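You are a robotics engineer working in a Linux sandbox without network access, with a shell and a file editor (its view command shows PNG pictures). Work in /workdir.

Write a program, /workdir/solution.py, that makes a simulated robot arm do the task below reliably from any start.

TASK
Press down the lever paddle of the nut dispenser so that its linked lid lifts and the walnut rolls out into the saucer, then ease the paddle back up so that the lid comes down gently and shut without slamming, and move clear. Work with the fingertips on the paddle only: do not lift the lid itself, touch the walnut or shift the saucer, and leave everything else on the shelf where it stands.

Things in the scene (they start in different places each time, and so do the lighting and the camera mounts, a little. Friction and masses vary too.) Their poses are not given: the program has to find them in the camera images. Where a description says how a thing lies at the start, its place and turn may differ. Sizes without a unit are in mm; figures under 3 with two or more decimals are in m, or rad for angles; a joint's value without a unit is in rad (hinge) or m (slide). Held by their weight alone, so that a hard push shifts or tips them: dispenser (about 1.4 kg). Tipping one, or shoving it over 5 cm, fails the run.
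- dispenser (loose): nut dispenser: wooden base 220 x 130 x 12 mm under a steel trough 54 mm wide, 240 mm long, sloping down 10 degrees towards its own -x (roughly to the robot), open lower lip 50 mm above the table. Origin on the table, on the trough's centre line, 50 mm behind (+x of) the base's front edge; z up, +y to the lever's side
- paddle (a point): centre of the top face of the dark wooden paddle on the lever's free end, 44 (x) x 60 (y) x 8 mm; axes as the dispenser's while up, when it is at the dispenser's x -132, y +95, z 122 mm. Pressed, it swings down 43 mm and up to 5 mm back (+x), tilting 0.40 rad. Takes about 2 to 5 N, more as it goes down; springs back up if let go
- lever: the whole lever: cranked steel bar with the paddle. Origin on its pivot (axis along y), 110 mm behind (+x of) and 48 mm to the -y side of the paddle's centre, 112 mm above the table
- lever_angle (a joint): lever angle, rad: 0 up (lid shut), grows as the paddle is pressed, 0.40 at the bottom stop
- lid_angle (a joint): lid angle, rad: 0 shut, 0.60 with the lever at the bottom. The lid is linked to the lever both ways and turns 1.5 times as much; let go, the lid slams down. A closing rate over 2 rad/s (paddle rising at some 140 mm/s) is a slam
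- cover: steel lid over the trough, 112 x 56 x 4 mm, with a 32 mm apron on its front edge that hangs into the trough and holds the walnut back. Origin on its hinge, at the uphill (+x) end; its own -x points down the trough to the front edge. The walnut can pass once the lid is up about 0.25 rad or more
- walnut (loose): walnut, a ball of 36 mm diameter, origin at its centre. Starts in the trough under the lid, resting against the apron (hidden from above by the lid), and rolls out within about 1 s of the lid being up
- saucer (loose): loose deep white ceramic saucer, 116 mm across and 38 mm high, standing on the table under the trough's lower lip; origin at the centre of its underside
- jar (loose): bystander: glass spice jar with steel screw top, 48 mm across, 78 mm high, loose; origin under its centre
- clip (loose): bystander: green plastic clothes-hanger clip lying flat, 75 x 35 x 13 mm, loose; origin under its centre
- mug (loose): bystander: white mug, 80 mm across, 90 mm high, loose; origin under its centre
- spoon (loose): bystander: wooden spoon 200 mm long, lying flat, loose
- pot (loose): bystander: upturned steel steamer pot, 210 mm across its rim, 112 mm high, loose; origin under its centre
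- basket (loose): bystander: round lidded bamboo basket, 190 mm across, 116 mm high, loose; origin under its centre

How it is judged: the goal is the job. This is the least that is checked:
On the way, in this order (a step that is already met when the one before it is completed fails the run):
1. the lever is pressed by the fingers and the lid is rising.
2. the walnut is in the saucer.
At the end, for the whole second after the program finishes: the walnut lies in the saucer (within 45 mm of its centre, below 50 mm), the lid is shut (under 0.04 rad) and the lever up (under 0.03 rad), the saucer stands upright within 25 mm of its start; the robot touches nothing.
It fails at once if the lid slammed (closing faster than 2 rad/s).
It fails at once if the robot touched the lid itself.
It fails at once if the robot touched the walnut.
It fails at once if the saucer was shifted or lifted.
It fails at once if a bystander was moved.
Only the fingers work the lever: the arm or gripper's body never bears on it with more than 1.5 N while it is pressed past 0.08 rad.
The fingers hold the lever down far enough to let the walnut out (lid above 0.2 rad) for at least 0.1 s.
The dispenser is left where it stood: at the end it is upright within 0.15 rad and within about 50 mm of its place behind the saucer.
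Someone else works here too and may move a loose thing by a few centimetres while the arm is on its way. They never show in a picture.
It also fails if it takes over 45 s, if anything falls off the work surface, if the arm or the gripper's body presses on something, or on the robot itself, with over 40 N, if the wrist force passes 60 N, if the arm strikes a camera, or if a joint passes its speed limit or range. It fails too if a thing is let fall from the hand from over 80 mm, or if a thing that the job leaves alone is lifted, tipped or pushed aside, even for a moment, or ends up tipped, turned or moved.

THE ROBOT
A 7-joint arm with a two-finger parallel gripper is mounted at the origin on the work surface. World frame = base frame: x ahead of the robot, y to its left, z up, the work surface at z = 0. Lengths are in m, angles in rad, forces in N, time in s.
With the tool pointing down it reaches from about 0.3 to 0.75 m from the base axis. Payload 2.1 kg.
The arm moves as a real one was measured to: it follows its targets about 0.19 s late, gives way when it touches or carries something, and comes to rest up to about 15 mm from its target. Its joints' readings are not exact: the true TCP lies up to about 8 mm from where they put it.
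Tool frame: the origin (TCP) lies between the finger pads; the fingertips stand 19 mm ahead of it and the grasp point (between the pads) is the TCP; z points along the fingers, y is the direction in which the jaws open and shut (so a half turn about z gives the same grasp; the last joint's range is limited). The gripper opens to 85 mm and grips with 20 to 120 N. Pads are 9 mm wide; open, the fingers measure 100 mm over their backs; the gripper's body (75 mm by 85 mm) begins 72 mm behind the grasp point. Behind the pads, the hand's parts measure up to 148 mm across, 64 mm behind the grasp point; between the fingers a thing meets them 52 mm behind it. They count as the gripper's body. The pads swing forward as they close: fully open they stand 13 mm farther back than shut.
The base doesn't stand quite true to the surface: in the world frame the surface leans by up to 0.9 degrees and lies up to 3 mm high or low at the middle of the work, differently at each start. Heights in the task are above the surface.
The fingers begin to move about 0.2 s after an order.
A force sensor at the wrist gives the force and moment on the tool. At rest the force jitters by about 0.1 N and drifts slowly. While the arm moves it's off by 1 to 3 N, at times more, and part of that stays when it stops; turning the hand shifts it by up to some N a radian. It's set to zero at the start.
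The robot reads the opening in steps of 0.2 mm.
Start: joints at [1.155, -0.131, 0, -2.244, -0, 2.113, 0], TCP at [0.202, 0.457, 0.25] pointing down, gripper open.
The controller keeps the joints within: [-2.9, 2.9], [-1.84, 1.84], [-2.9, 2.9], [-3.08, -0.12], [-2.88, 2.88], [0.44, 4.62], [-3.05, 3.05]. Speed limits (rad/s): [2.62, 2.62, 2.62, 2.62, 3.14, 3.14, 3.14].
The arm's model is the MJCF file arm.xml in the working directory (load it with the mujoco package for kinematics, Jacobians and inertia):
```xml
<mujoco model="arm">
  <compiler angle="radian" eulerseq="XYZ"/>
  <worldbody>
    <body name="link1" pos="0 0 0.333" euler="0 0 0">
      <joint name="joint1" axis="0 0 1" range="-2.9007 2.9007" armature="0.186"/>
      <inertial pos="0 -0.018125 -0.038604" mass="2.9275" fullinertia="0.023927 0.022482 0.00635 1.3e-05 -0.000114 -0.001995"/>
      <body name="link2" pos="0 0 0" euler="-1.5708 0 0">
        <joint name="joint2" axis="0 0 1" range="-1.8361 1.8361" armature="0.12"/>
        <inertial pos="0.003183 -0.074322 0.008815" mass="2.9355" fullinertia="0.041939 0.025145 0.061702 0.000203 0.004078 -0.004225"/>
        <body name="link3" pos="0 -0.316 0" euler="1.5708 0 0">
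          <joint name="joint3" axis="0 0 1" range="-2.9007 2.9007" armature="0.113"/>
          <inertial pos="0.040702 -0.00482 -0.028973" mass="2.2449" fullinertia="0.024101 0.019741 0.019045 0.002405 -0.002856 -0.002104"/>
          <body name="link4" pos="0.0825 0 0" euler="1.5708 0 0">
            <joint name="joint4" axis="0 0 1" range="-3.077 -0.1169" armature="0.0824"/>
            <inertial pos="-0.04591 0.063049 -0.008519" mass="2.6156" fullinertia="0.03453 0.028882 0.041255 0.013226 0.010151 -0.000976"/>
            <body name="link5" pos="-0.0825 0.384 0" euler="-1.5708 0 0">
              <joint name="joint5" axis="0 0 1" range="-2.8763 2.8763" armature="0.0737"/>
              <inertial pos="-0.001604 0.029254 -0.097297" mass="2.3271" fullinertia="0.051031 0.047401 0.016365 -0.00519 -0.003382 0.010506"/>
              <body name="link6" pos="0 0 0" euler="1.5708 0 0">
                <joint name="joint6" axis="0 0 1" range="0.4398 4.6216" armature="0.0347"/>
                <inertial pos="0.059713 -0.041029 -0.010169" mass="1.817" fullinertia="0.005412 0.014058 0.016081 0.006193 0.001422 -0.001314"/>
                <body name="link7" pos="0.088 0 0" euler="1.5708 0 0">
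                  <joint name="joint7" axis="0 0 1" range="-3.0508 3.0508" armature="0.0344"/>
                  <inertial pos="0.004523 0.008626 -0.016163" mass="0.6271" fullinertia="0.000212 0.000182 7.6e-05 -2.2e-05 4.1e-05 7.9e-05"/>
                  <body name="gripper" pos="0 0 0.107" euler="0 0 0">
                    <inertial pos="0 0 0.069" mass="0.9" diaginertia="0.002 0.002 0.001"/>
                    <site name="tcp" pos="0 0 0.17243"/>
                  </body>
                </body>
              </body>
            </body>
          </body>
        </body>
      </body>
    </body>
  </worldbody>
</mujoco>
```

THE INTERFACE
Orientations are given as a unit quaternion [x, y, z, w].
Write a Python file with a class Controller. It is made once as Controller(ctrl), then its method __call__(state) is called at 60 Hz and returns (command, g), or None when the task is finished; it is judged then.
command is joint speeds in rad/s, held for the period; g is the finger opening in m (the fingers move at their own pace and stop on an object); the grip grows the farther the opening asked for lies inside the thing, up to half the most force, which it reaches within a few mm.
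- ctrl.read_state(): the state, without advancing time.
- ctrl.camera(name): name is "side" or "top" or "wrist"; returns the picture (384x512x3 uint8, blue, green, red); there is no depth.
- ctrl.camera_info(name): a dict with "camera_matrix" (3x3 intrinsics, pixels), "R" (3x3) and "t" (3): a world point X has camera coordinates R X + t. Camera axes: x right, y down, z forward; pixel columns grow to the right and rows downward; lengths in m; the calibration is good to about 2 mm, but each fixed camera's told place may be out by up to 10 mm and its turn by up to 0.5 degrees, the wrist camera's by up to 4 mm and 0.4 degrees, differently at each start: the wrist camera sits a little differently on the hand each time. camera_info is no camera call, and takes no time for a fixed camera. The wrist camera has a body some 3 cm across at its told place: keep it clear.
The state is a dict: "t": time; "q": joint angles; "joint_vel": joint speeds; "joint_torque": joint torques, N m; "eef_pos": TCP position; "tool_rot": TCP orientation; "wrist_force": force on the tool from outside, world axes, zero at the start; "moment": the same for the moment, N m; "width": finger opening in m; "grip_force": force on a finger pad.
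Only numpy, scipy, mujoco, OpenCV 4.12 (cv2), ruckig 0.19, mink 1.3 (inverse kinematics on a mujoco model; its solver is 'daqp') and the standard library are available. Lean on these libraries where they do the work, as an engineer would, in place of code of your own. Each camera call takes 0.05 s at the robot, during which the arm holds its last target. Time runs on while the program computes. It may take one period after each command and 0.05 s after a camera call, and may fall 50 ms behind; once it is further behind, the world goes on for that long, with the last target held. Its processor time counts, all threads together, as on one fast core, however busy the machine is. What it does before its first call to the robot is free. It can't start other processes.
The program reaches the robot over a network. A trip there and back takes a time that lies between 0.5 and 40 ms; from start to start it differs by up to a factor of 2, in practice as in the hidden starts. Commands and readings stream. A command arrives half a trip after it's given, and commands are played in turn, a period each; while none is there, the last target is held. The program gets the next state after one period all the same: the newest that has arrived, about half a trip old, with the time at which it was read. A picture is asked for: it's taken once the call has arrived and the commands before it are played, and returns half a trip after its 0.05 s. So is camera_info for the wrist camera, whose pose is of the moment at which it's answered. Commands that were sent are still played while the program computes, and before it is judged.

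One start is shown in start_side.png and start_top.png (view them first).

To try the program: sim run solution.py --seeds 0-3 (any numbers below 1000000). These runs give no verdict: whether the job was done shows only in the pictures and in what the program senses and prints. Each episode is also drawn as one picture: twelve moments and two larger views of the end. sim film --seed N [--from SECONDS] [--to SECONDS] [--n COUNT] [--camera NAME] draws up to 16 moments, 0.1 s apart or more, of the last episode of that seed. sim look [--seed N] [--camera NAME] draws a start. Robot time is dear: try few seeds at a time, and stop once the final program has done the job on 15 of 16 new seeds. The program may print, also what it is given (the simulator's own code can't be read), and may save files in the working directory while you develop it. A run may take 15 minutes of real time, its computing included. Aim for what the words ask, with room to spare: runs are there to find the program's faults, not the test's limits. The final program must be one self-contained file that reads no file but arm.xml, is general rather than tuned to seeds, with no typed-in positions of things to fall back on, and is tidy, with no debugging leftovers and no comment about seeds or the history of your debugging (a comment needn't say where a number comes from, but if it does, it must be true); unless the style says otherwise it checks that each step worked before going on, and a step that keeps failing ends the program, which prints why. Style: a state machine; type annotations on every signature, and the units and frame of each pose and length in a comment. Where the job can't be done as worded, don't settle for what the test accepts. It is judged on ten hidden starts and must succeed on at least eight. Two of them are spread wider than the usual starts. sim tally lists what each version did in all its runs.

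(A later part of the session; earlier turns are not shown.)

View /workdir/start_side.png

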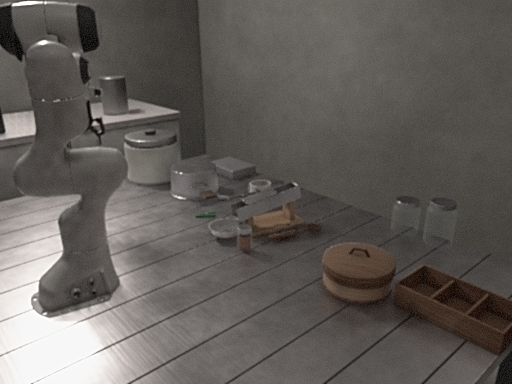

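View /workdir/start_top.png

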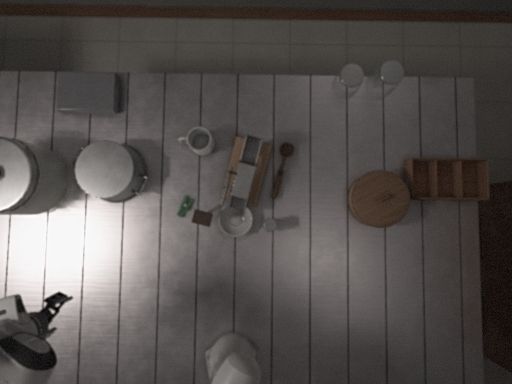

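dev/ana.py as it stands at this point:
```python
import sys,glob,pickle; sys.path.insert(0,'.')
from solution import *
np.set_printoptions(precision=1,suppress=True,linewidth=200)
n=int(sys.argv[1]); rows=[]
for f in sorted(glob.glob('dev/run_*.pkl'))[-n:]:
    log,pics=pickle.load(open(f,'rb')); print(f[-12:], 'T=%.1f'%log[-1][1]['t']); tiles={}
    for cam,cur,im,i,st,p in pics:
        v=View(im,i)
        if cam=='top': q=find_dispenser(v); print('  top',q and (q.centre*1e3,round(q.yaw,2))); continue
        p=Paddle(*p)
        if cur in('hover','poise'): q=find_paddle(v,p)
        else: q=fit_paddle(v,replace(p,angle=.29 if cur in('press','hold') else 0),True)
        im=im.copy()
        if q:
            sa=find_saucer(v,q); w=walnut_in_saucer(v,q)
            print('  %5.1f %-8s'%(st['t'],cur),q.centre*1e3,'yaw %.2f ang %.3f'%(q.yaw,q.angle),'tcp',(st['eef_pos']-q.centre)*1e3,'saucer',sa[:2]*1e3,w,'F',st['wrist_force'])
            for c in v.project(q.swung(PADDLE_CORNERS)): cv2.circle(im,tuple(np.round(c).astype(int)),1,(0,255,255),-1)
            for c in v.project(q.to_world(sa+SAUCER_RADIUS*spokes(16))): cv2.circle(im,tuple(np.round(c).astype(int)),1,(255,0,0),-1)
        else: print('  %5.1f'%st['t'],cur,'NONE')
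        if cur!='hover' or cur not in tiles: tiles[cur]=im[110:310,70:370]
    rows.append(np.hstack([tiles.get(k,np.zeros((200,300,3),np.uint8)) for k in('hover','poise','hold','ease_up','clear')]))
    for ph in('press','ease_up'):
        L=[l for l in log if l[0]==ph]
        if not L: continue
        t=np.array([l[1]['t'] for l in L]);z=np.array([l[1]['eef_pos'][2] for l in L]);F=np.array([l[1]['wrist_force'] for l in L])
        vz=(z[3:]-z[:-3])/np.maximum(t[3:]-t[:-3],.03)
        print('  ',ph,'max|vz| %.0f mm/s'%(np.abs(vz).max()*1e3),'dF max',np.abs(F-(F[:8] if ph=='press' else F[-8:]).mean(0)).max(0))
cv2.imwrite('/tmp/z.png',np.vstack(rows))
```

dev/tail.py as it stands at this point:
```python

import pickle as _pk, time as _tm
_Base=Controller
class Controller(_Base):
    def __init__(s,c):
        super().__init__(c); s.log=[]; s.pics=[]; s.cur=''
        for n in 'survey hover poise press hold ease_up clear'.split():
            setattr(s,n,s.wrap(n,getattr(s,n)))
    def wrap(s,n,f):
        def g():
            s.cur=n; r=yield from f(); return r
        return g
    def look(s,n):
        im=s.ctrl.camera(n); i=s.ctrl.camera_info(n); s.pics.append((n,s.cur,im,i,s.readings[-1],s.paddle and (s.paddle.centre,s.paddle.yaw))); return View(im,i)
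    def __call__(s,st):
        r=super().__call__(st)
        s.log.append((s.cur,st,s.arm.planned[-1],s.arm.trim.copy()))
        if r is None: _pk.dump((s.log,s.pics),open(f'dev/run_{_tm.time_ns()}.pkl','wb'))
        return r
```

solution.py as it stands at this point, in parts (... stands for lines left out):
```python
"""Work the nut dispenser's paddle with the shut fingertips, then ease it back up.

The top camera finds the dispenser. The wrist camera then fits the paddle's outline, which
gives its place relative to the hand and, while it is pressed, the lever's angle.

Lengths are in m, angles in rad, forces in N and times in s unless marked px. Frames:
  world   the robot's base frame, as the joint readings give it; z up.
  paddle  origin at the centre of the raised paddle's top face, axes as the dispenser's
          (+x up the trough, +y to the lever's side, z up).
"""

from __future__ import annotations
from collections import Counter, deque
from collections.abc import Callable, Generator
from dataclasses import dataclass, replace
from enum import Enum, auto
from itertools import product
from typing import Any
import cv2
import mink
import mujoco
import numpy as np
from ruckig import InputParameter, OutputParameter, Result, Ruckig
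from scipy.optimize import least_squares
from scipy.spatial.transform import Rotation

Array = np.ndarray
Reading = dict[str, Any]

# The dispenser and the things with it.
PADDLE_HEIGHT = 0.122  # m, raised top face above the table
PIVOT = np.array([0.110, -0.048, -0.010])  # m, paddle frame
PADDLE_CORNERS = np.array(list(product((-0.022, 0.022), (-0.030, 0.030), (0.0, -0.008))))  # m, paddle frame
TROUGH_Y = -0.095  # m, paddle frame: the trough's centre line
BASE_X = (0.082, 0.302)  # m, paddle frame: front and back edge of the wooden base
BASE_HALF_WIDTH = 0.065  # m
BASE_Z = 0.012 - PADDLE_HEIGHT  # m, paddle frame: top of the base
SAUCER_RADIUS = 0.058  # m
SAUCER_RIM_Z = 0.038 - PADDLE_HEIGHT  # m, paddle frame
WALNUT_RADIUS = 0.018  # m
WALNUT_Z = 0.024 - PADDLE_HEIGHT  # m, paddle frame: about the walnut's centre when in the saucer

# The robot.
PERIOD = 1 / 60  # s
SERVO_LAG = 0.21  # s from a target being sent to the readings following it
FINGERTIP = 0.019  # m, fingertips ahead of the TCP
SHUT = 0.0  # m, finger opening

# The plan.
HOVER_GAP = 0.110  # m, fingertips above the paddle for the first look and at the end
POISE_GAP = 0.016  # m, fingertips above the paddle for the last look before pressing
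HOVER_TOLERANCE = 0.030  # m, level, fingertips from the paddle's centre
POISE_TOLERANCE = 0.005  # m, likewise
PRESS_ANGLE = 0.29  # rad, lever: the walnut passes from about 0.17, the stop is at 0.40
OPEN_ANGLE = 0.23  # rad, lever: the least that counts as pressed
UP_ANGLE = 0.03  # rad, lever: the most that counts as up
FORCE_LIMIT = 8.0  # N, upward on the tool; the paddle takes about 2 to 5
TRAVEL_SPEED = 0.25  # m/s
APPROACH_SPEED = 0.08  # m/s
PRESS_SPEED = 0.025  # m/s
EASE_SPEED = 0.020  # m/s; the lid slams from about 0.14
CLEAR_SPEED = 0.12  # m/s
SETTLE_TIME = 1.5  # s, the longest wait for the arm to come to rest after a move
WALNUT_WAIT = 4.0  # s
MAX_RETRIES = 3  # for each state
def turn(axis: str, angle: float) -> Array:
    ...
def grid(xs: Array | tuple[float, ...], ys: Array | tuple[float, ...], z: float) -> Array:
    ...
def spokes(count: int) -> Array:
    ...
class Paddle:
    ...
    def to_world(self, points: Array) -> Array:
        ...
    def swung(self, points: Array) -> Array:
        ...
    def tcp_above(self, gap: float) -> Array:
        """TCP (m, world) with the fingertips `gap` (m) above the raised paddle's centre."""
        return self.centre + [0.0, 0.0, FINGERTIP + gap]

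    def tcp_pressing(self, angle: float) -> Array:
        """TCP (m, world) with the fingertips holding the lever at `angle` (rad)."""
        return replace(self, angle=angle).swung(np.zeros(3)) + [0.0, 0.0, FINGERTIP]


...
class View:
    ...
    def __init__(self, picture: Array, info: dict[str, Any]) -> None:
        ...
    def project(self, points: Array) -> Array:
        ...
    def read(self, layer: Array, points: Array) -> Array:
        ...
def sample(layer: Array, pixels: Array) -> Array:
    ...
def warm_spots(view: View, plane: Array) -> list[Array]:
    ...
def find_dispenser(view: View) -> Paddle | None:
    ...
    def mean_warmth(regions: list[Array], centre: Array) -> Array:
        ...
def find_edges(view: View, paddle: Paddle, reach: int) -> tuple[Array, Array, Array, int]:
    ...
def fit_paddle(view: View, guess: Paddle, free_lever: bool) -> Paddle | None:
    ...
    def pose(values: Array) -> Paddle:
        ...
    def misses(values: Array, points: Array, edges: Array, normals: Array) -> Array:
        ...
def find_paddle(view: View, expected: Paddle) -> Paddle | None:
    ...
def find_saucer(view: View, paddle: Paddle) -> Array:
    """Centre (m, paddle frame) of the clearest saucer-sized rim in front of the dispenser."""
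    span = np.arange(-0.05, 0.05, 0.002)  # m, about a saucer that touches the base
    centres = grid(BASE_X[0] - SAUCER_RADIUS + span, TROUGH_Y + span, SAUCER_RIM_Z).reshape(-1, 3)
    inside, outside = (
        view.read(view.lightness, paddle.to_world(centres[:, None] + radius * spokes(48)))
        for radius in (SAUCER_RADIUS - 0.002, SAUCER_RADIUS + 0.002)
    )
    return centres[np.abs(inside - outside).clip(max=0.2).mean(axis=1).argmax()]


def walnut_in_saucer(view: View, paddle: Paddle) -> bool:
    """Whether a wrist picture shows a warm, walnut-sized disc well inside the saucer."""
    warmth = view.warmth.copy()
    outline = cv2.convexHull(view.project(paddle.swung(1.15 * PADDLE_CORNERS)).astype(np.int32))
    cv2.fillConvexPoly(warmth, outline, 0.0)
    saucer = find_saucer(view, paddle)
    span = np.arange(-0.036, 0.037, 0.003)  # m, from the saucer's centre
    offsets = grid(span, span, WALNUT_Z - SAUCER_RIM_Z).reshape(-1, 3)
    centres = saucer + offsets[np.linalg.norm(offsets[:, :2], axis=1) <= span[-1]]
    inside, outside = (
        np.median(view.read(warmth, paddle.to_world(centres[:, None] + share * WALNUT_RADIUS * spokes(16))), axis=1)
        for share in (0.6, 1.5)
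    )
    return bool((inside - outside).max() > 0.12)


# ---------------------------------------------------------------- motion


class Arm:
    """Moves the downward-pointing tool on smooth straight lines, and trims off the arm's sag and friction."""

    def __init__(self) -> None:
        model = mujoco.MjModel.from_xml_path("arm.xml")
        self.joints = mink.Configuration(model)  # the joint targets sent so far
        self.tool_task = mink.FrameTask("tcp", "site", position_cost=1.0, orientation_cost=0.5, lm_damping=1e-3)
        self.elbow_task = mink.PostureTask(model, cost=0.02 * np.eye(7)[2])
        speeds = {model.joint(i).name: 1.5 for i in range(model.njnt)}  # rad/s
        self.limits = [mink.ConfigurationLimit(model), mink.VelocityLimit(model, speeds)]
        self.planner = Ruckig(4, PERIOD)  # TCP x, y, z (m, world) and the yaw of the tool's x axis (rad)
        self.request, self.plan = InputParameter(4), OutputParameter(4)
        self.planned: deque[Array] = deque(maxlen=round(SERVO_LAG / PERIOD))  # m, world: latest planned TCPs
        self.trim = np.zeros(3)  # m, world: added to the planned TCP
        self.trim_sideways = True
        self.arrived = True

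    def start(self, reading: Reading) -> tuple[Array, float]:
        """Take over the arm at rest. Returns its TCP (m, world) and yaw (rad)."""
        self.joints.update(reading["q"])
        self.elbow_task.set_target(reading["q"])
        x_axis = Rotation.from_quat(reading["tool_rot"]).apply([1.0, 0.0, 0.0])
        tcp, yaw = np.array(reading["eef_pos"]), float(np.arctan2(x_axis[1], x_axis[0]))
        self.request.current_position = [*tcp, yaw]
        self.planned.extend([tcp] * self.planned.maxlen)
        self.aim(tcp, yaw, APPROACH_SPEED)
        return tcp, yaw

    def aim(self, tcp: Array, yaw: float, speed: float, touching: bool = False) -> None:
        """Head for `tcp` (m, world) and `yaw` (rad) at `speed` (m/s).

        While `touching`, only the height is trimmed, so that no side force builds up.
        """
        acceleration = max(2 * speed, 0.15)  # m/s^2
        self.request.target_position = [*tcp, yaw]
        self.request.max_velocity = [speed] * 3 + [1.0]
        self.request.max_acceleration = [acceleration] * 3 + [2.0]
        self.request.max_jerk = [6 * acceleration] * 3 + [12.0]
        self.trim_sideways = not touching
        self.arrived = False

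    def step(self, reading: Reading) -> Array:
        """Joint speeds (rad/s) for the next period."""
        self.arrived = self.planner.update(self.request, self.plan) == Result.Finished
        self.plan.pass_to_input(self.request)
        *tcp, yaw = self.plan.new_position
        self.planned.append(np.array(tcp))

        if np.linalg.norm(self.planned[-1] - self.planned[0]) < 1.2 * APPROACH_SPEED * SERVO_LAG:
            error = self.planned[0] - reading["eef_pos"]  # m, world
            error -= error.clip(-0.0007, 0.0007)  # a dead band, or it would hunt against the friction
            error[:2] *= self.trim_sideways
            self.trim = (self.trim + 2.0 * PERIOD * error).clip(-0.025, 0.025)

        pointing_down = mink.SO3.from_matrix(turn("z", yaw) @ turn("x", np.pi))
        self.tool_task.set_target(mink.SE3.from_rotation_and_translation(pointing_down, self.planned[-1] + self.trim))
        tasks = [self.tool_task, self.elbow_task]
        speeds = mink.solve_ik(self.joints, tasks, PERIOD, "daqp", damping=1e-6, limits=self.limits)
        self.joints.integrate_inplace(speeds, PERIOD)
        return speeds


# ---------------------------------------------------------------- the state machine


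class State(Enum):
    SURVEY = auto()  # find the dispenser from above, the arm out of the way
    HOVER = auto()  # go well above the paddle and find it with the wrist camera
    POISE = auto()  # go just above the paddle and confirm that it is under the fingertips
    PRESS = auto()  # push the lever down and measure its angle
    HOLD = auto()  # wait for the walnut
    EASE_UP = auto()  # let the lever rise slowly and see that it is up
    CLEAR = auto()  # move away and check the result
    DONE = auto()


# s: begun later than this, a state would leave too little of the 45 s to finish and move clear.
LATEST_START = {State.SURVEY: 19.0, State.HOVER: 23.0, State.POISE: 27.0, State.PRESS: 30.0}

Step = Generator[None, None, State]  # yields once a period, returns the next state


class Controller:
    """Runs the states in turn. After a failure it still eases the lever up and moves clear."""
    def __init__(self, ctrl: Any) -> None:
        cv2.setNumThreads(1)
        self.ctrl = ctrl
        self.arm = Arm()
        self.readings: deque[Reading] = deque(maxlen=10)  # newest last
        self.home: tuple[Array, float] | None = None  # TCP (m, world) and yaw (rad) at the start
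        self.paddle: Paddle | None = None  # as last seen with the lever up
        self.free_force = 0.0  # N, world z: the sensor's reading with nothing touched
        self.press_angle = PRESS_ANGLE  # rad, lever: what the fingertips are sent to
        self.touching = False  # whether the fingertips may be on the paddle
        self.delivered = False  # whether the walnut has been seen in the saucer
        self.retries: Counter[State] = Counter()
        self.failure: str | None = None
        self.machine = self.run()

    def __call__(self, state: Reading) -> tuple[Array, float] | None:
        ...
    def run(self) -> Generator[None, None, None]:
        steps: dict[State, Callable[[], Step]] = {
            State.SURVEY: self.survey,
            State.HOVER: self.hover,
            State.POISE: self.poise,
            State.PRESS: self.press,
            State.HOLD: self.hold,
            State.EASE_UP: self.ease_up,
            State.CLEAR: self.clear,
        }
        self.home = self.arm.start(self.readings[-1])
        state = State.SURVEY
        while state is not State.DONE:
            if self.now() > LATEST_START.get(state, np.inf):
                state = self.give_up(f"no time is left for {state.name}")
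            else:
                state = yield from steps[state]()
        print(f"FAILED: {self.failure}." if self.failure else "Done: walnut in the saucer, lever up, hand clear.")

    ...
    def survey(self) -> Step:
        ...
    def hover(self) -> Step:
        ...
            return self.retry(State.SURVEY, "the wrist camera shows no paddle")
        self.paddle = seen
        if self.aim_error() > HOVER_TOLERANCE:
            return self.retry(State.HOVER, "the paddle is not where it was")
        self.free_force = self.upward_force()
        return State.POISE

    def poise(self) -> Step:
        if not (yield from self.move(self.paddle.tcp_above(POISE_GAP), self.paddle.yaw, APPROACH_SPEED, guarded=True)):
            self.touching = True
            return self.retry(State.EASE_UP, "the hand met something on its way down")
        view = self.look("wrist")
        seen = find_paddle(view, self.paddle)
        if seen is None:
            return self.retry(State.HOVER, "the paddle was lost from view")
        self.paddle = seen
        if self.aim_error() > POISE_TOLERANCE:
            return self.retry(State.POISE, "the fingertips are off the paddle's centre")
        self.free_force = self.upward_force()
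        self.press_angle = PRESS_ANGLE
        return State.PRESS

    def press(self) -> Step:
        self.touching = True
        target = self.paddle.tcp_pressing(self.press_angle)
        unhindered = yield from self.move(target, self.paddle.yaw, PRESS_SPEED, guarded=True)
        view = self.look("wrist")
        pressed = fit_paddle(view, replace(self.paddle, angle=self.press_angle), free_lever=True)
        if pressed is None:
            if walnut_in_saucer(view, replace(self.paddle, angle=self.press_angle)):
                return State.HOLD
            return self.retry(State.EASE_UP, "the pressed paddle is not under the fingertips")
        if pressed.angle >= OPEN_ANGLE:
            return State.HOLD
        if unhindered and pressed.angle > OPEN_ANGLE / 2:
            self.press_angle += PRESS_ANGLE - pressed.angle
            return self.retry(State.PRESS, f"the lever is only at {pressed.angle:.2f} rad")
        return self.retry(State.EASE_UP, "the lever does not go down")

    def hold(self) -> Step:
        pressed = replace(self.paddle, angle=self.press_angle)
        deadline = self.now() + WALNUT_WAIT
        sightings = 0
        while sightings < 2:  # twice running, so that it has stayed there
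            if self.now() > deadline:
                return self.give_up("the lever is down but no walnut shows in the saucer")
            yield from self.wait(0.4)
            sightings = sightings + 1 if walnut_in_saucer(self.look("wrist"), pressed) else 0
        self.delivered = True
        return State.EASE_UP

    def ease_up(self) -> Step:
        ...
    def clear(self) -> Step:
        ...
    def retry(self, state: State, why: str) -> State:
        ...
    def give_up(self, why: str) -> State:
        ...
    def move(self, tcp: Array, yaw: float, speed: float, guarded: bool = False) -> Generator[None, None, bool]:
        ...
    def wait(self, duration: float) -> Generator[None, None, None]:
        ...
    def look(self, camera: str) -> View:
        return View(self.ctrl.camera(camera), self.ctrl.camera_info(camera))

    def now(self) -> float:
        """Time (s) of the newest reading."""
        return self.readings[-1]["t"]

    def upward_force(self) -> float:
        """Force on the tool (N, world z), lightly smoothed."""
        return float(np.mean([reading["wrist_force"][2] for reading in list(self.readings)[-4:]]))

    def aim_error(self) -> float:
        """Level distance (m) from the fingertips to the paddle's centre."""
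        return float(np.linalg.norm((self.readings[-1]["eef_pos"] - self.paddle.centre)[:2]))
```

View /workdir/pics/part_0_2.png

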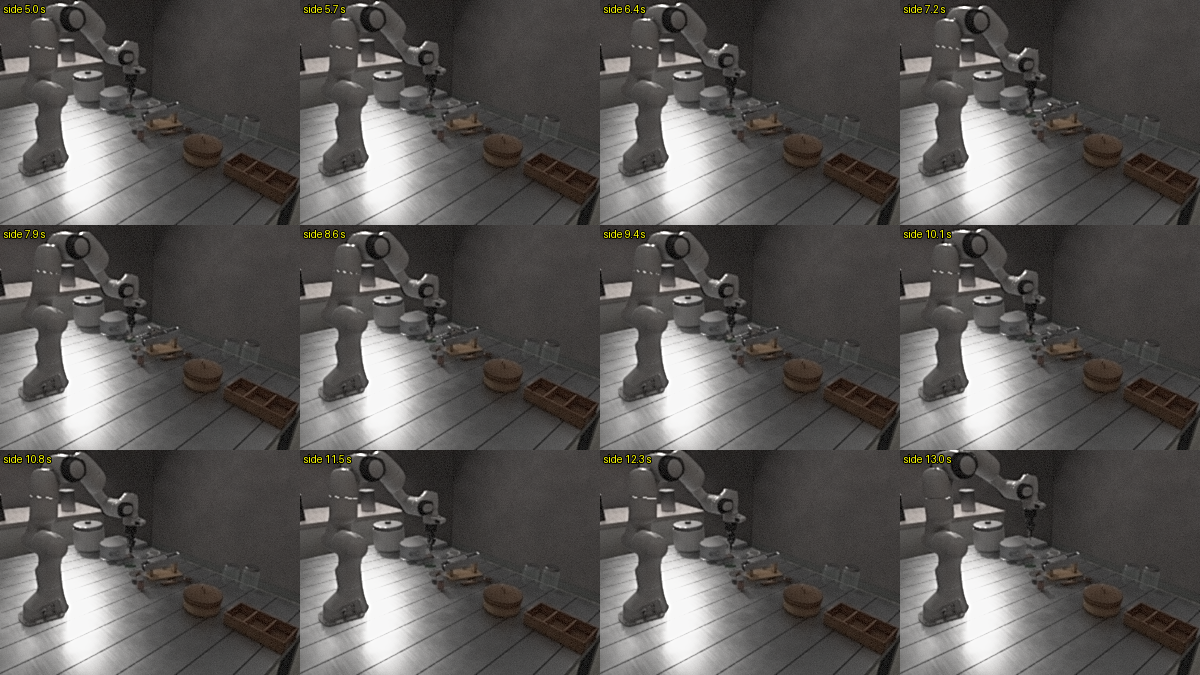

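```bash
cd /workdir; python - <<'E'
s=open('solution.py').read()
def rep(a,b):
    global s
    assert s.count(a)==1,a
    s=s.replace(a,b)
rep('''gives its place relative to the hand and, while it is pressed, the lever's angle.
''','''gives its place relative to the hand and, while it is pressed, the lever's angle. The stroke
is counted from the height at which the force sensor feels the paddle.
''')
rep("POISE_GAP = 0.016 ","POISE_GAP = 0.022 ")
rep("HOVER_TOLERANCE = 0.030","TOUCH_RANGE = 0.012  # m, how far the felt height of the paddle may lie from the seen one\nHOVER_TOLERANCE = 0.030")
rep("PRESS_ANGLE = 0.29 ","SAUCER_TOLERANCE = 0.045  # m, level, saucer from its place under the lip\nPRESS_ANGLE = 0.28 ")
rep("FORCE_LIMIT = 8.0","TOUCH_FORCE = 1.1  # N, upward on the tool\nFORCE_LIMIT = 8.0")
rep("SHUT = 0.0 ","PAD_EDGE = np.array([0.0045, 0.0, 0.0])  # m, paddle frame axes: the fingertips' edge that bears on the tilted paddle\nSHUT = 0.0 ")
rep("SAUCER_RIM_Z = 0.038 - PADDLE_HEIGHT  # m, paddle frame\n","SAUCER_RIM_Z = 0.038 - PADDLE_HEIGHT  # m, paddle frame\nUNDER_LIP = np.array([BASE_X[0] - SAUCER_RADIUS, TROUGH_Y, SAUCER_RIM_Z])  # m, paddle frame: saucer against the base\n")
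rep("        return replace(self, angle=angle).swung(np.zeros(3)) + [0.0, 0.0, FINGERTIP]",
    "        contact = replace(self, angle=angle).swung(PAD_EDGE)\n        return contact - turn(\"z\", self.yaw) @ PAD_EDGE + [0.0, 0.0, FINGERTIP]")
rep('''    span = np.arange(-0.05, 0.05, 0.002)  # m, about a saucer that touches the base
    centres = grid(BASE_X[0] - SAUCER_RADIUS + span, TROUGH_Y + span, SAUCER_RIM_Z).reshape(-1, 3)
''','''    span = np.arange(-0.06, 0.06, 0.0025)  # m
    centres = UNDER_LIP + grid(span, span, 0.0).reshape(-1, 3)
''')
rep("    PRESS = auto()","    TOUCH = auto()  # go down until the paddle is felt\n    PRESS = auto()")
rep("            State.PRESS: self.press,","            State.TOUCH: self.touch,\n            State.PRESS: self.press,")
rep("{State.SURVEY: 19.0, State.HOVER: 23.0, State.POISE: 27.0, State.PRESS: 30.0}","{State.SURVEY: 16.0, State.HOVER: 21.0, State.POISE: 25.0, State.TOUCH: 27.0, State.PRESS: 30.0}")
rep("        self.press_angle = PRESS_ANGLE  # rad, lever: what the fingertips are sent to\n","        self.lift = 0.0  # m, world z: how far the paddle is felt to lie above where it is seen\n")
a=s.index("    def poise("); b=s.index("    def hold(")
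s=s[:a]+'''    def poise(self) -> Step:
        if (yield from self.move(self.paddle.tcp_above(POISE_GAP), self.paddle.yaw, APPROACH_SPEED, FORCE_LIMIT)):
            self.touching = True
            return self.retry(State.EASE_UP, "the hand met something on its way down")
        view = self.look("wrist")
        seen = find_paddle(view, self.paddle)
        if seen is None:
            return self.retry(State.HOVER, "the paddle was lost from view")
        self.paddle = seen
        if self.aim_error() > POISE_TOLERANCE:
            return self.retry(State.POISE, "the fingertips are off the paddle's centre")
        if np.linalg.norm(find_saucer(view, seen) - UNDER_LIP) > SAUCER_TOLERANCE:
            return self.retry(State.HOVER, "the saucer is not under the trough's lip")
        self.free_force = self.upward_force()
        return State.TOUCH

    def touch(self) -> Step:
        self.touching = True
        if not (yield from self.move(self.paddle.tcp_above(-TOUCH_RANGE), self.paddle.yaw, PRESS_SPEED, TOUCH_FORCE)):
            return self.retry(State.EASE_UP, "the fingertips felt no paddle")
        self.lift = min(self.tcp()[2] - self.paddle.tcp_above(0.0)[2], TOUCH_RANGE)
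        return State.PRESS

    def press(self) -> Step:
        target = self.paddle.tcp_pressing(PRESS_ANGLE) + self.lift * UP
        resisted = yield from self.move(target, self.paddle.yaw, PRESS_SPEED, FORCE_LIMIT)
        if resisted:
            yield from self.move(self.tcp() + 0.003 * UP, self.paddle.yaw, EASE_SPEED)
        view, expected = self.look("wrist"), replace(self.paddle, angle=PRESS_ANGLE)
        pressed = fit_paddle(view, expected, free_lever=True)
        if (pressed and pressed.angle >= OPEN_ANGLE) or walnut_in_saucer(view, expected):
            return State.HOLD
        if pressed and pressed.angle > OPEN_ANGLE / 2 and not resisted:
            self.lift -= (PRESS_ANGLE - pressed.angle) * PIVOT[0]
            return self.retry(State.PRESS, f"the lever is only at {pressed.angle:.2f} rad")
        return self.retry(State.EASE_UP, "the lever is not seen to go down")

'''+s[b:]
rep("pressed = replace(self.paddle, angle=self.press_angle)","pressed = replace(self.paddle, angle=PRESS_ANGLE)")
a=s.index("    def move("); b=s.index("    def wait(")
s=s[:a]+'''    def move(self, tcp: Array, yaw: float, speed: float, force: float = np.inf) -> Generator[None, None, bool]:
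        """Go to `tcp` (m, world) and `yaw` (rad) at `speed` (m/s) and come to rest.

        Returns True at once, the arm still moving, if the tool is pushed up by `force` (N).
        """
        self.arm.aim(tcp, yaw, speed, self.touching)
        settle_by = np.inf  # s
        while self.now() < settle_by:
            yield
            if self.upward_force() - self.free_force > force:
                return True
            if self.arm.arrived:
                settle_by = min(settle_by, self.now() + SETTLE_TIME)
                path = np.array([reading["eef_pos"] for reading in self.readings])  # m, world
                miss = (path[-1] - tcp)[2:] if self.touching else path[-1] - tcp
                if np.ptp(path, axis=0).max() < 0.0005 and np.abs(miss).max() < 0.002:
                    break
        return False

'''+s[b:]
rep('''    def upward_force(''','''    def tcp(self) -> Array:
        """Newest reading of the TCP (m, world)."""
        return np.asarray(self.readings[-1]["eef_pos"])

    def upward_force(''')
rep('''(self.readings[-1]["eef_pos"] - self.paddle.centre)''','''(self.tcp() - self.paddle.centre)''')
rep("Reading = dict[str, Any]\n","Reading = dict[str, Any]\n\nUP = np.array([0.0, 0.0, 1.0])\n")
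rep("self.centre + [0.0, 0.0, FINGERTIP + gap]","self.centre + (FINGERTIP + gap) * UP")
rep("@ PAD_EDGE + [0.0, 0.0, FINGERTIP]","@ PAD_EDGE + FINGERTIP * UP")
open('solution.py','w').write(s)
E
sed -i 's/poise press hold/poise touch press hold/' dev/tail.py
cat > dev/t_rob.py <<'E'
import sys,glob,pickle,time; sys.path.insert(0,'.')
from solution import *
rng=np.random.default_rng(0); res=Counter(); tm=[]
for f in sorted(glob.glob('dev/run_*.pkl')):
    log,pics=pickle.load(open(f,'rb'))
    for cam,cur,im,i,st,p in pics:
        if cur not in('hover','poise'): continue
        v=View(im,i); q=find_paddle(v,Paddle(*p))
        if q is None: print(f,cur,'none'); continue
        res[cur,'saucer ok',bool(np.linalg.norm(find_saucer(v,q)-UNDER_LIP)<.015)]+=1
        res[cur,'walnut',walnut_in_saucer(v,q)]+=1
        for k in range(int(sys.argv[1])):
            t=time.time();r=find_paddle(v,Paddle(q.centre+rng.uniform(-1,1,3)*[.06,.06,.008],q.yaw+rng.uniform(-.35,.35)));tm.append(time.time()-t)
            res[cur,'none' if r is None else 'ok' if np.linalg.norm(r.centre-q.centre)<.004 and abs(r.yaw-q.yaw)<.05 else 'WRONG']+=1
print(res,max(tm))
E
python dev/t_rob.py 30
cat solution.py dev/tail.py > dev/logged.py; sim run dev/logged.py --seeds 15,19,21,37; python dev/ana.py 4
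```

View /tmp/z.png

```text
Counter({('hover', 'ok'): 120, ('poise', 'ok'): 120, ('hover', 'saucer ok', True): 4, ('hover', 'walnut', False): 4, ('poise', 'saucer ok', True): 4, ('poise', 'walnut', False): 4}) 0.04744100570678711
seed 15: ran (14.78 s)
  peaks (forces smoothed over 0.04 s; joint_speed as a share of its limit): {'wrist_N': 2.9, 'joint_speed': 0.24}
  printed:
    Done: walnut in the saucer, lever up, hand clear.
seed 19: ran (14.69 s)
  peaks (forces smoothed over 0.04 s; joint_speed as a share of its limit): {'wrist_N': 3.15, 'joint_speed': 0.21}
  printed:
    Done: walnut in the saucer, lever up, hand clear.
seed 21: ran (15.12 s)
  peaks (forces smoothed over 0.04 s; joint_speed as a share of its limit): {'wrist_N': 2.82, 'joint_speed': 0.24}
  printed:
    Done: walnut in the saucer, lever up, hand clear.
seed 37: ran (14.27 s)
  peaks (forces smoothed over 0.04 s; joint_speed as a share of its limit): {'wrist_N': 3.63, 'joint_speed': 0.26}
  printed:
    Done: walnut in the saucer, lever up, hand clear.
seed 15 drawn, picture: /workdir/pics/film_11_15.png
seed 19 drawn, picture: /workdir/pics/film_11_19.png
seed 21 drawn, picture: /workdir/pics/film_11_21.png
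seed 37 drawn, picture: /workdir/pics/film_11_37.png
4 run
71315934.pkl T=12.9
  top (array([414., 138., 122.]), 0.24)
    2.8 hover    [420.3 137.1 112.6] yaw 0.26 ang 0.000 tcp [ -6.2   0.1 137.2] saucer [  16.5 -102.5] False F [ 0.7  0.7 -0.5]
    5.0 poise    [419.  138.7 114.8] yaw 0.27 ang 0.000 tcp [ 1.6  0.3 38.3] saucer [  16.5 -102.5] False F [0.8 0.9 0.2]
    7.4 press    [417.8 138.7 114.8] yaw 0.27 ang 0.292 tcp [ 3.9  0.2 -4.9] saucer [ 16.5 -97.5] True F [0.2 0.1 3.3]
    7.8 hold     [417.8 138.8 114.8] yaw 0.26 ang 0.290 tcp [ 4.   0.2 -4.8] saucer [ 16.5 -97.5] True F [0.1 0.2 2.9]
    8.3 hold     [417.8 138.8 114.8] yaw 0.26 ang 0.293 tcp [ 3.9  0.2 -4.9] saucer [ 16.5 -97.5] True F [0.1 0.3 2.9]
   11.3 ease_up  [418.8 139.4 114.8] yaw 0.26 ang -0.007 tcp [ 4.3  0.8 41. ] saucer [  19.  -102.5] True F [ 0.7  0.6 -0.1]
   12.9 clear    [420.  137.6 114.8] yaw 0.27 ang 0.013 tcp [ -0.4   1.4 130.1] saucer [ 14.  -97.5] True F [ 0.5  0.9 -0.2]
   press max|vz| 31 mm/s dF max [0.8 0.7 1.3]
   ease_up max|vz| 37 mm/s dF max [3.3 1.3 3. ]
69575521.pkl T=13.8
  top (array([590.,  38., 122.]), -0.7)
    3.3 hover    [589.2  24.5 122.9] yaw -0.68 ang 0.000 tcp [  2.6  13.4 127.5] saucer [ 19.  -92.5] False F [ 0.  -0.7  0.1]
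    5.4 poise    [587.9  26.2 124.4] yaw -0.69 ang 0.000 tcp [ 1.3 -1.1 38.8] saucer [ 19.  -92.5] False F [-0.2 -0.4  0.2]
    8.0 press    [587.   26.9 124.4] yaw -0.69 ang 0.285 tcp [ 1.9 -2.4 -9.4] saucer [ 21.5 -95. ] True F [-0.7 -1.3  2.6]
    8.5 hold     [587.   26.9 124.4] yaw -0.69 ang 0.285 tcp [ 1.9 -2.4 -9.4] saucer [ 21.5 -95. ] True F [-0.8 -1.6  2.7]
    8.9 hold     [587.   26.9 124.4] yaw -0.70 ang 0.284 tcp [ 1.9 -2.4 -9.4] saucer [ 19.  -92.5] True F [-0.8 -1.4  2.9]
   12.1 ease_up  [591.5  27.6 124.4] yaw -0.72 ang -0.006 tcp [ 0.3 -1.2 41.1] saucer [ 19. -95.] True F [-0.1 -0.6 -0.4]
   13.8 clear    [593.   25.8 124.4] yaw -0.71 ang 0.009 tcp [ -4.7   0.5 130.5] saucer [ 19. -95.] True F [ 0.1 -0.7 -0.3]
   press max|vz| 33 mm/s dF max [0.8 1.7 1.3]
   ease_up max|vz| 32 mm/s dF max [1.6 1.6 2.7]
90485693.pkl T=13.3
  top (array([586., 206., 122.]), -0.49)
    3.1 hover    [586.  192.8 123.1] yaw -0.52 ang 0.000 tcp [  0.7  12.9 127.8] saucer [ 16.5 -92.5] False F [ 0.2 -0.5  0.2]
    5.1 poise    [584.9 194.2 123.6] yaw -0.52 ang 0.000 tcp [ 1.4 -0.8 39.8] saucer [ 16.5 -92.5] False F [ 0.  -0.2 -0.2]
    7.7 press    [584.5 195.2 123.6] yaw -0.54 ang 0.281 tcp [ 2.6 -2.2 -6.7] saucer [ 19.  -92.5] True F [-0.3 -1.6  2.9]
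    8.2 hold     [584.5 195.2 123.6] yaw -0.53 ang 0.285 tcp [ 2.6 -2.2 -6.8] saucer [ 19.  -92.5] True F [-0.3 -1.5  3. ]
    8.6 hold     [584.5 195.2 123.6] yaw -0.53 ang 0.283 tcp [ 2.6 -2.2 -6.8] saucer [ 19.  -92.5] True F [-0.5 -1.9  2.7]
   11.7 ease_up  [587.8 195.9 123.6] yaw -0.54 ang -0.006 tcp [ 1.6 -0.8 41.2] saucer [ 16.5 -95. ] True F [ 0.1 -0.3 -0.4]
   13.3 clear    [589.6 194.3 123.6] yaw -0.53 ang 0.025 tcp [ -4.   -0.5 130.5] saucer [ 16.5 -95. ] True F [ 0.7 -0.3 -0.4]
   press max|vz| 34 mm/s dF max [1.  1.9 1.3]
   ease_up max|vz| 34 mm/s dF max [2.2 1.6 3.3]
79877291.pkl T=13.4
  top (array([546., 154., 122.]), -0.35)
    2.9 hover    [553.7 147.  124.8] yaw -0.37 ang 0.000 tcp [ -6.5   6.9 125.6] saucer [ 21.5 -97.5] False F [ 0.3 -0.8  0.1]
    4.9 poise    [552.1 148.9 124.4] yaw -0.37 ang 0.000 tcp [ 1.6 -1.2 40.5] saucer [ 19.  -97.5] False F [ 0.6 -0.8  0.2]
    7.7 press    [551.4 150.2 124.4] yaw -0.36 ang 0.268 tcp [ 3.3 -2.3 -9.9] saucer [ 19.  -97.5] True F [-0.2 -1.9  3.2]
    8.1 hold     [551.4 150.2 124.4] yaw -0.36 ang 0.268 tcp [ 3.3 -2.3 -9.8] saucer [ 19.  -97.5] True F [ 0.1 -1.7  3. ]
    8.6 hold     [551.4 150.2 124.4] yaw -0.36 ang 0.268 tcp [ 3.4 -2.3 -9.8] saucer [ 19.  -97.5] True F [-0.3 -1.6  3.2]
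   11.8 ease_up  [555.1 150.9 124.4] yaw -0.38 ang -0.005 tcp [ 1.7 -1.2 41.1] saucer [  19. -100.] True F [ 0.4 -0.7  0.1]
   13.4 clear    [556.7 148.7 124.4] yaw -0.37 ang 0.002 tcp [ -4.   -0.1 130.5] saucer [  19. -100.] True F [ 0.7 -0.8  0.2]
   press max|vz| 33 mm/s dF max [0.7 2.1 0.9]
   ease_up max|vz| 34 mm/s dF max [2.5 1.5 3.1]
```

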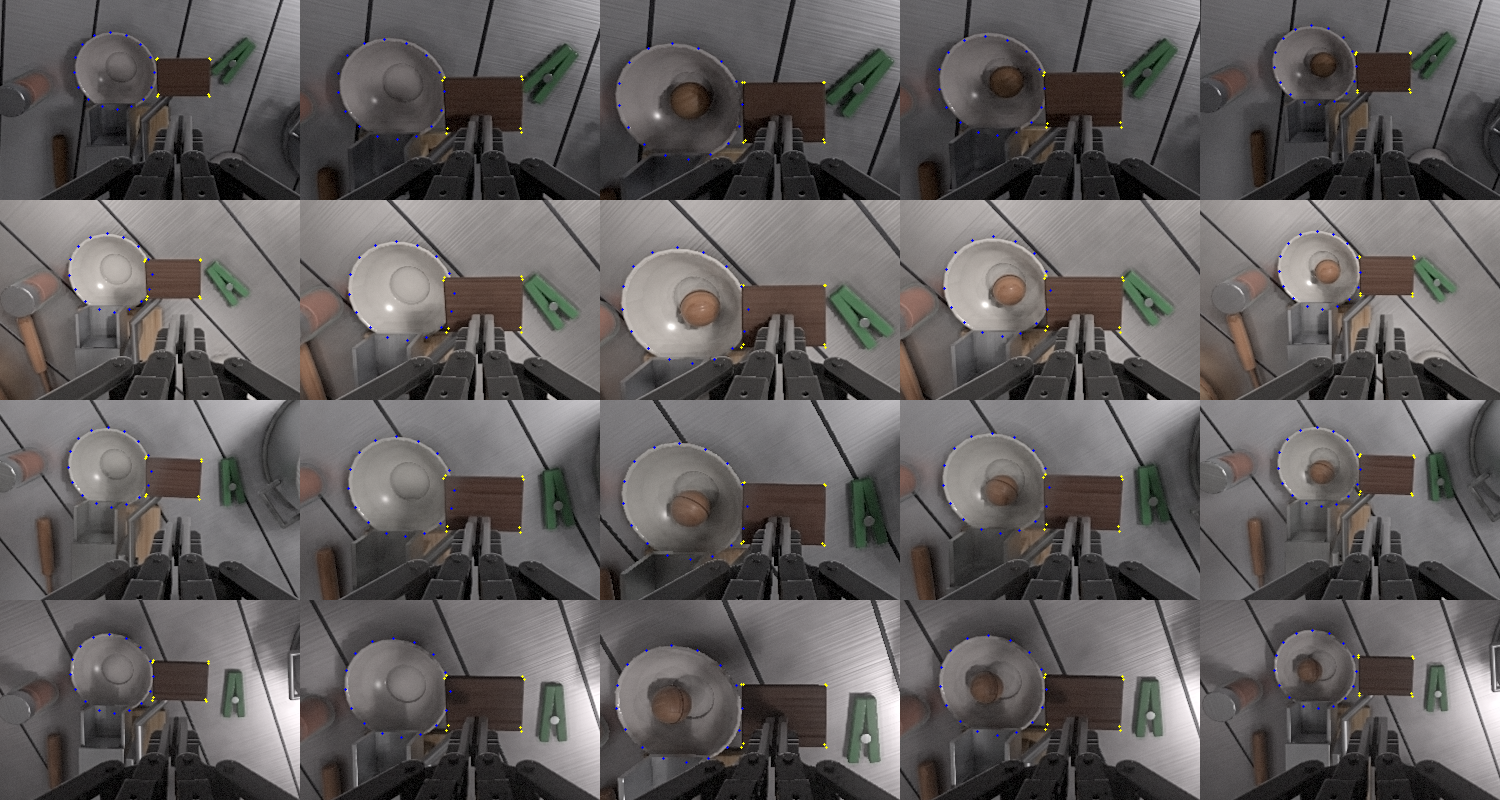

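```bash
cd /workdir; python - <<'E'
s=open('solution.py').read()
def rep(a,b):
    global s
    assert s.count(a)==1,a
    s=s.replace(a,b)
rep('''TOUCH_RANGE)
        return State.PRESS
''','''TOUCH_RANGE)
        yield from self.move(self.paddle.tcp_above(self.lift - TOUCH_DEPTH), self.paddle.yaw, PRESS_SPEED)
        seen = find_paddle(self.look("wrist"), self.paddle)
        if seen is None or self.aim_error(seen) > TOUCH_TOLERANCE:
            return self.retry(State.EASE_UP, "the fingertips are not well on the paddle")
        return State.PRESS
''')
rep("HOVER_TOLERANCE = 0.030","TOUCH_DEPTH = 0.005  # m, about what the arm runs on after feeling the paddle\nHOVER_TOLERANCE = 0.030")
rep("SAUCER_TOLERANCE = 0.045","TOUCH_TOLERANCE = 0.011  # m, likewise\nSAUCER_TOLERANCE = 0.045")
s=s.replace("self.aim_error()","self.aim_error(seen)")
rep("def aim_error(self)","def aim_error(self, paddle: Paddle)")
rep("(self.tcp() - self.paddle.centre)","(self.tcp() - paddle.centre)")
rep("# go down until the paddle is felt","# go down until the paddle is felt, and see that the fingertips are on it")
open('solution.py','w').write(s)
E
cat > dev/fault.py <<'E'

_Logged=Controller
class Controller(_Logged):
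    def wrap(s,n,f):
        def g():
            s.cur=n; r=yield from f()
            if n in FAULTS and r.name==FAULTS[n][0]:
                d=FAULTS.pop(n)[1]; s.paddle=Paddle(s.paddle.to_world(np.array([*d[:2],0])),s.paddle.yaw+d[2]); print('inject',n,d)
            if n=='clear': s.cur='end'; s.look('top')
            return r
        return g
E
mk(){ cat solution.py dev/tail.py dev/fault.py > dev/$1.py; echo "FAULTS=$2" >> dev/$1.py; }
mk fa "{'survey':('HOVER',(.04,-.03,.25)),'hover':('POISE',(.025,-.025,0))}"
mk fb "{'poise':('TOUCH',(-.04,.0,0))}"
mk fc "{'poise':('TOUCH',(.0,.022,0))}"
sim run dev/fa.py --seeds 8; sim run dev/fb.py --seeds 19;  sim run dev/fc.py --seeds 6
cat > dev/diff.py <<'E'
import sys,glob,pickle,cv2,numpy as np
rows=[]
for f in sorted(glob.glob('dev/run_*.pkl'))[-int(sys.argv[1]):]:
    log,pics=pickle.load(open(f,'rb')); T=[p[2] for p in pics if p[0]=='top']; a,b=T[0],T[-1]
    d=np.clip(128+3*(b.astype(int)-a),0,255).astype(np.uint8)
    rows.append(np.hstack([cv2.resize(x[100:260,130:340],None,fx=2.5,fy=2.5,interpolation=cv2.INTER_CUBIC) for x in(a,b,d)]))
cv2.imwrite('/tmp/d.png',np.vstack(rows))
E
python dev/diff.py 3; python dev/ana.py 3
```

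View /tmp/d.png

```text
seed 8: ran (22.97 s)
  peaks (forces smoothed over 0.04 s; joint_speed as a share of its limit): {'wrist_N': 3.96, 'joint_speed': 0.29}
  printed:
    inject survey (0.04, -0.03, 0.25)
    3.4 s: the paddle is not where it was; going to HOVER.
    inject hover (0.025, -0.025, 0)
    8.0 s: the fingertips are off the paddle's centre; going to POISE.
    10.6 s: the fingertips are off the paddle's centre; going to POISE.
    Done: walnut in the saucer, lever up, hand clear.
seed 8 drawn, picture: /workdir/pics/film_12_8.png
1 run
seed 19: ran (26.58 s)
  peaks (forces smoothed over 0.04 s; joint_speed as a share of its limit): {'wrist_N': 3.17, 'joint_speed': 0.21}
  printed:
    inject poise (-0.04, 0.0, 0)
    8.2 s: the fingertips are not well on the paddle; going to EASE_UP.
    12.4 s: the paddle is not where it was; going to HOVER.
    Done: walnut in the saucer, lever up, hand clear.
seed 19 drawn, picture: /workdir/pics/film_13_19.png
1 run
seed 6: ran (15.77 s)
  peaks (forces smoothed over 0.04 s; joint_speed as a share of its limit): {'wrist_N': 3.81, 'joint_speed': 0.24}
  printed:
    inject poise (0.0, 0.022, 0)
    Done: walnut in the saucer, lever up, hand clear.
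seed 6 drawn, picture: /workdir/pics/film_14_6.png
1 run
99362705.pkl T=21.6
  top (array([478., 134., 122.]), 0.49)
    3.4 hover    [486.8 136.7 122.1] yaw 0.52 ang 0.000 tcp [ 42.6  -9.6 127.4] saucer [ 19.  -97.5] False F [-0.6  0.6 -0.2]
    5.8 hover    [488.6 137.5 121.2] yaw 0.50 ang 0.000 tcp [ -6.1  -0.5 131.3] saucer [ 21.5 -97.5] False F [-0.4  1.4 -0.1]
    8.0 poise    [484.9 137.3 126.9] yaw 0.51 ang 0.000 tcp [39.  -8.6 34.8] saucer [ 21.5 -97.5] False F [-0.7  1.1  0.2]
   10.6 poise    [487.6 139.  122.6] yaw 0.50 ang 0.000 tcp [-4.6 -3.1 46.6] saucer [ 21.5 -97.5] False F [-0.5  0.9  0. ]
   12.2 poise    [487.4 139.  121.9] yaw 0.51 ang 0.000 tcp [-1.8 -1.  41.7] saucer [  24. -100.] False F [-0.4  1.1  0. ]
   14.2 touch    [487.2 139.4 121.9] yaw 0.51 ang 0.068 tcp [ 1.9 -0.4 14.7] saucer [  21.5 -100. ] False F [-1.2  0.5  2.1]
   15.9 press    [486.3 139.3 121.9] yaw 0.51 ang 0.275 tcp [ 4.4  0.8 -8. ] saucer [ 21.5 -97.5] True F [-1.4  1.   2.8]
   16.3 hold     [486.3 139.4 121.9] yaw 0.51 ang 0.275 tcp [ 4.4  0.7 -8. ] saucer [ 21.5 -97.5] True F [-1.3  0.7  2.9]
   16.8 hold     [486.3 139.3 121.9] yaw 0.51 ang 0.275 tcp [ 4.4  0.8 -8. ] saucer [ 21.5 -97.5] True F [-1.7  0.8  2.9]
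   19.9 ease_up  [487.4 139.4 121.9] yaw 0.50 ang -0.004 tcp [ 5.7  1.4 41.3] saucer [ 21.5 -97.5] True F [-0.9  1.1 -0. ]
   21.6 clear    [488.6 137.9 121.9] yaw 0.50 ang 0.001 tcp [ -0.7   1.5 130.5] saucer [ 21.5 -97.5] True F [-0.5  1.   0.1]
  top (array([530.,  58., 122.]), 0.49)
   press max|vz| 31 mm/s dF max [0.9 0.7 1.4]
   ease_up max|vz| 39 mm/s dF max [3.8 1.7 3.3]
96660802.pkl T=25.2
  top (array([586., 206., 122.]), -0.49)
    3.1 hover    [586.  192.8 123.1] yaw -0.52 ang 0.000 tcp [  0.7  12.9 127.8] saucer [ 16.5 -92.5] False F [ 0.2 -0.5  0.2]
    5.1 poise    [584.9 194.2 123.6] yaw -0.52 ang 0.000 tcp [ 1.4 -0.8 39.8] saucer [ 16.5 -92.5] False F [ 0.  -0.2 -0.2]
    8.2 touch NONE
   12.4 hover    [587.5 193.4 123. ] yaw -0.51 ang 0.000 tcp [-37.7  19.7 131. ] saucer [ 14.  -92.5] False F [ 0.  -0.2 -0.2]
   13.9 hover    [585.5 192.7 123.1] yaw -0.53 ang 0.000 tcp [  3.6   1.6 128.2] saucer [ 16.5 -92.5] False F [-0.   0.1 -0.3]
   16.0 poise    [585.  194.1 123.6] yaw -0.53 ang 0.000 tcp [ 0.8 -0.8 39.8] saucer [ 16.5 -92.5] False F [ 0.2 -0.4 -0.1]
   17.9 touch    [584.6 194.6 123.6] yaw -0.52 ang 0.060 tcp [ 0.7 -1.1 16.1] saucer [ 16.5 -92.5] False F [-0.9  0.4  1.9]
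   19.5 press    [584.6 195.2 123.6] yaw -0.52 ang 0.271 tcp [ 2.3 -2.1 -6.8] saucer [ 16.5 -92.5] True F [-0.4 -1.4  3. ]
   20.0 hold     [584.6 195.2 123.6] yaw -0.52 ang 0.267 tcp [ 2.4 -2.1 -6.8] saucer [ 16.5 -92.5] True F [-0.4 -1.2  3. ]
   20.4 hold     [584.6 195.2 123.6] yaw -0.52 ang 0.268 tcp [ 2.4 -2.1 -6.8] saucer [ 16.5 -92.5] True F [-0.2 -1.4  3.1]
   23.5 ease_up  [587.7 195.9 123.6] yaw -0.53 ang -0.008 tcp [ 1.9 -0.8 41.2] saucer [ 16.5 -95. ] True F [ 0.2 -0.5 -0.3]
   25.2 clear    [589.2 194.2 123.6] yaw -0.53 ang 0.015 tcp [ -3.6  -0.5 130.5] saucer [ 14. -95.] True F [ 0.4 -0.4 -0. ]
  top (array([550., 102., 122.]), -0.42)
   press max|vz| 30 mm/s dF max [1.3 2.1 1.1]
   ease_up max|vz| 34 mm/s dF max [2.7 1.6 3.3]
78460991.pkl T=14.3
  top (array([502., 146., 122.]), -0.24)
    2.8 hover    [514.5 147.8 127.4] yaw -0.24 ang 0.000 tcp [-10.5  -1.8 122.4] saucer [ 19. -95.] False F [ 0.7 -1.5  0.2]
    4.8 poise    [512.9 149.3 127.8] yaw -0.26 ang 0.000 tcp [ 1.9 -0.3 39.3] saucer [ 19. -95.] False F [ 0.5 -1.4 -0.2]
    6.9 touch NONE
    8.6 press NONE
    9.0 hold NONE
    9.5 hold NONE
   12.7 ease_up  [521.1 159.8 127.8] yaw -0.31 ang -0.009 tcp [ 3.2 10.5 41.2] saucer [  21.5 -107.5] True F [ 0.7 -1.3  0.3]
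   14.3 clear    [522.6 158.2 127.8] yaw -0.31 ang -0.011 tcp [ -3.6  12.3 130.5] saucer [  21.5 -107.5] True F [ 0.8 -1.3  0.3]
  top (array([506., 150., 122.]), -0.28)
   press max|vz| 29 mm/s dF max [1.2 1.3 1.3]
   ease_up max|vz| 33 mm/s dF max [1.7 1.7 3.6]
```

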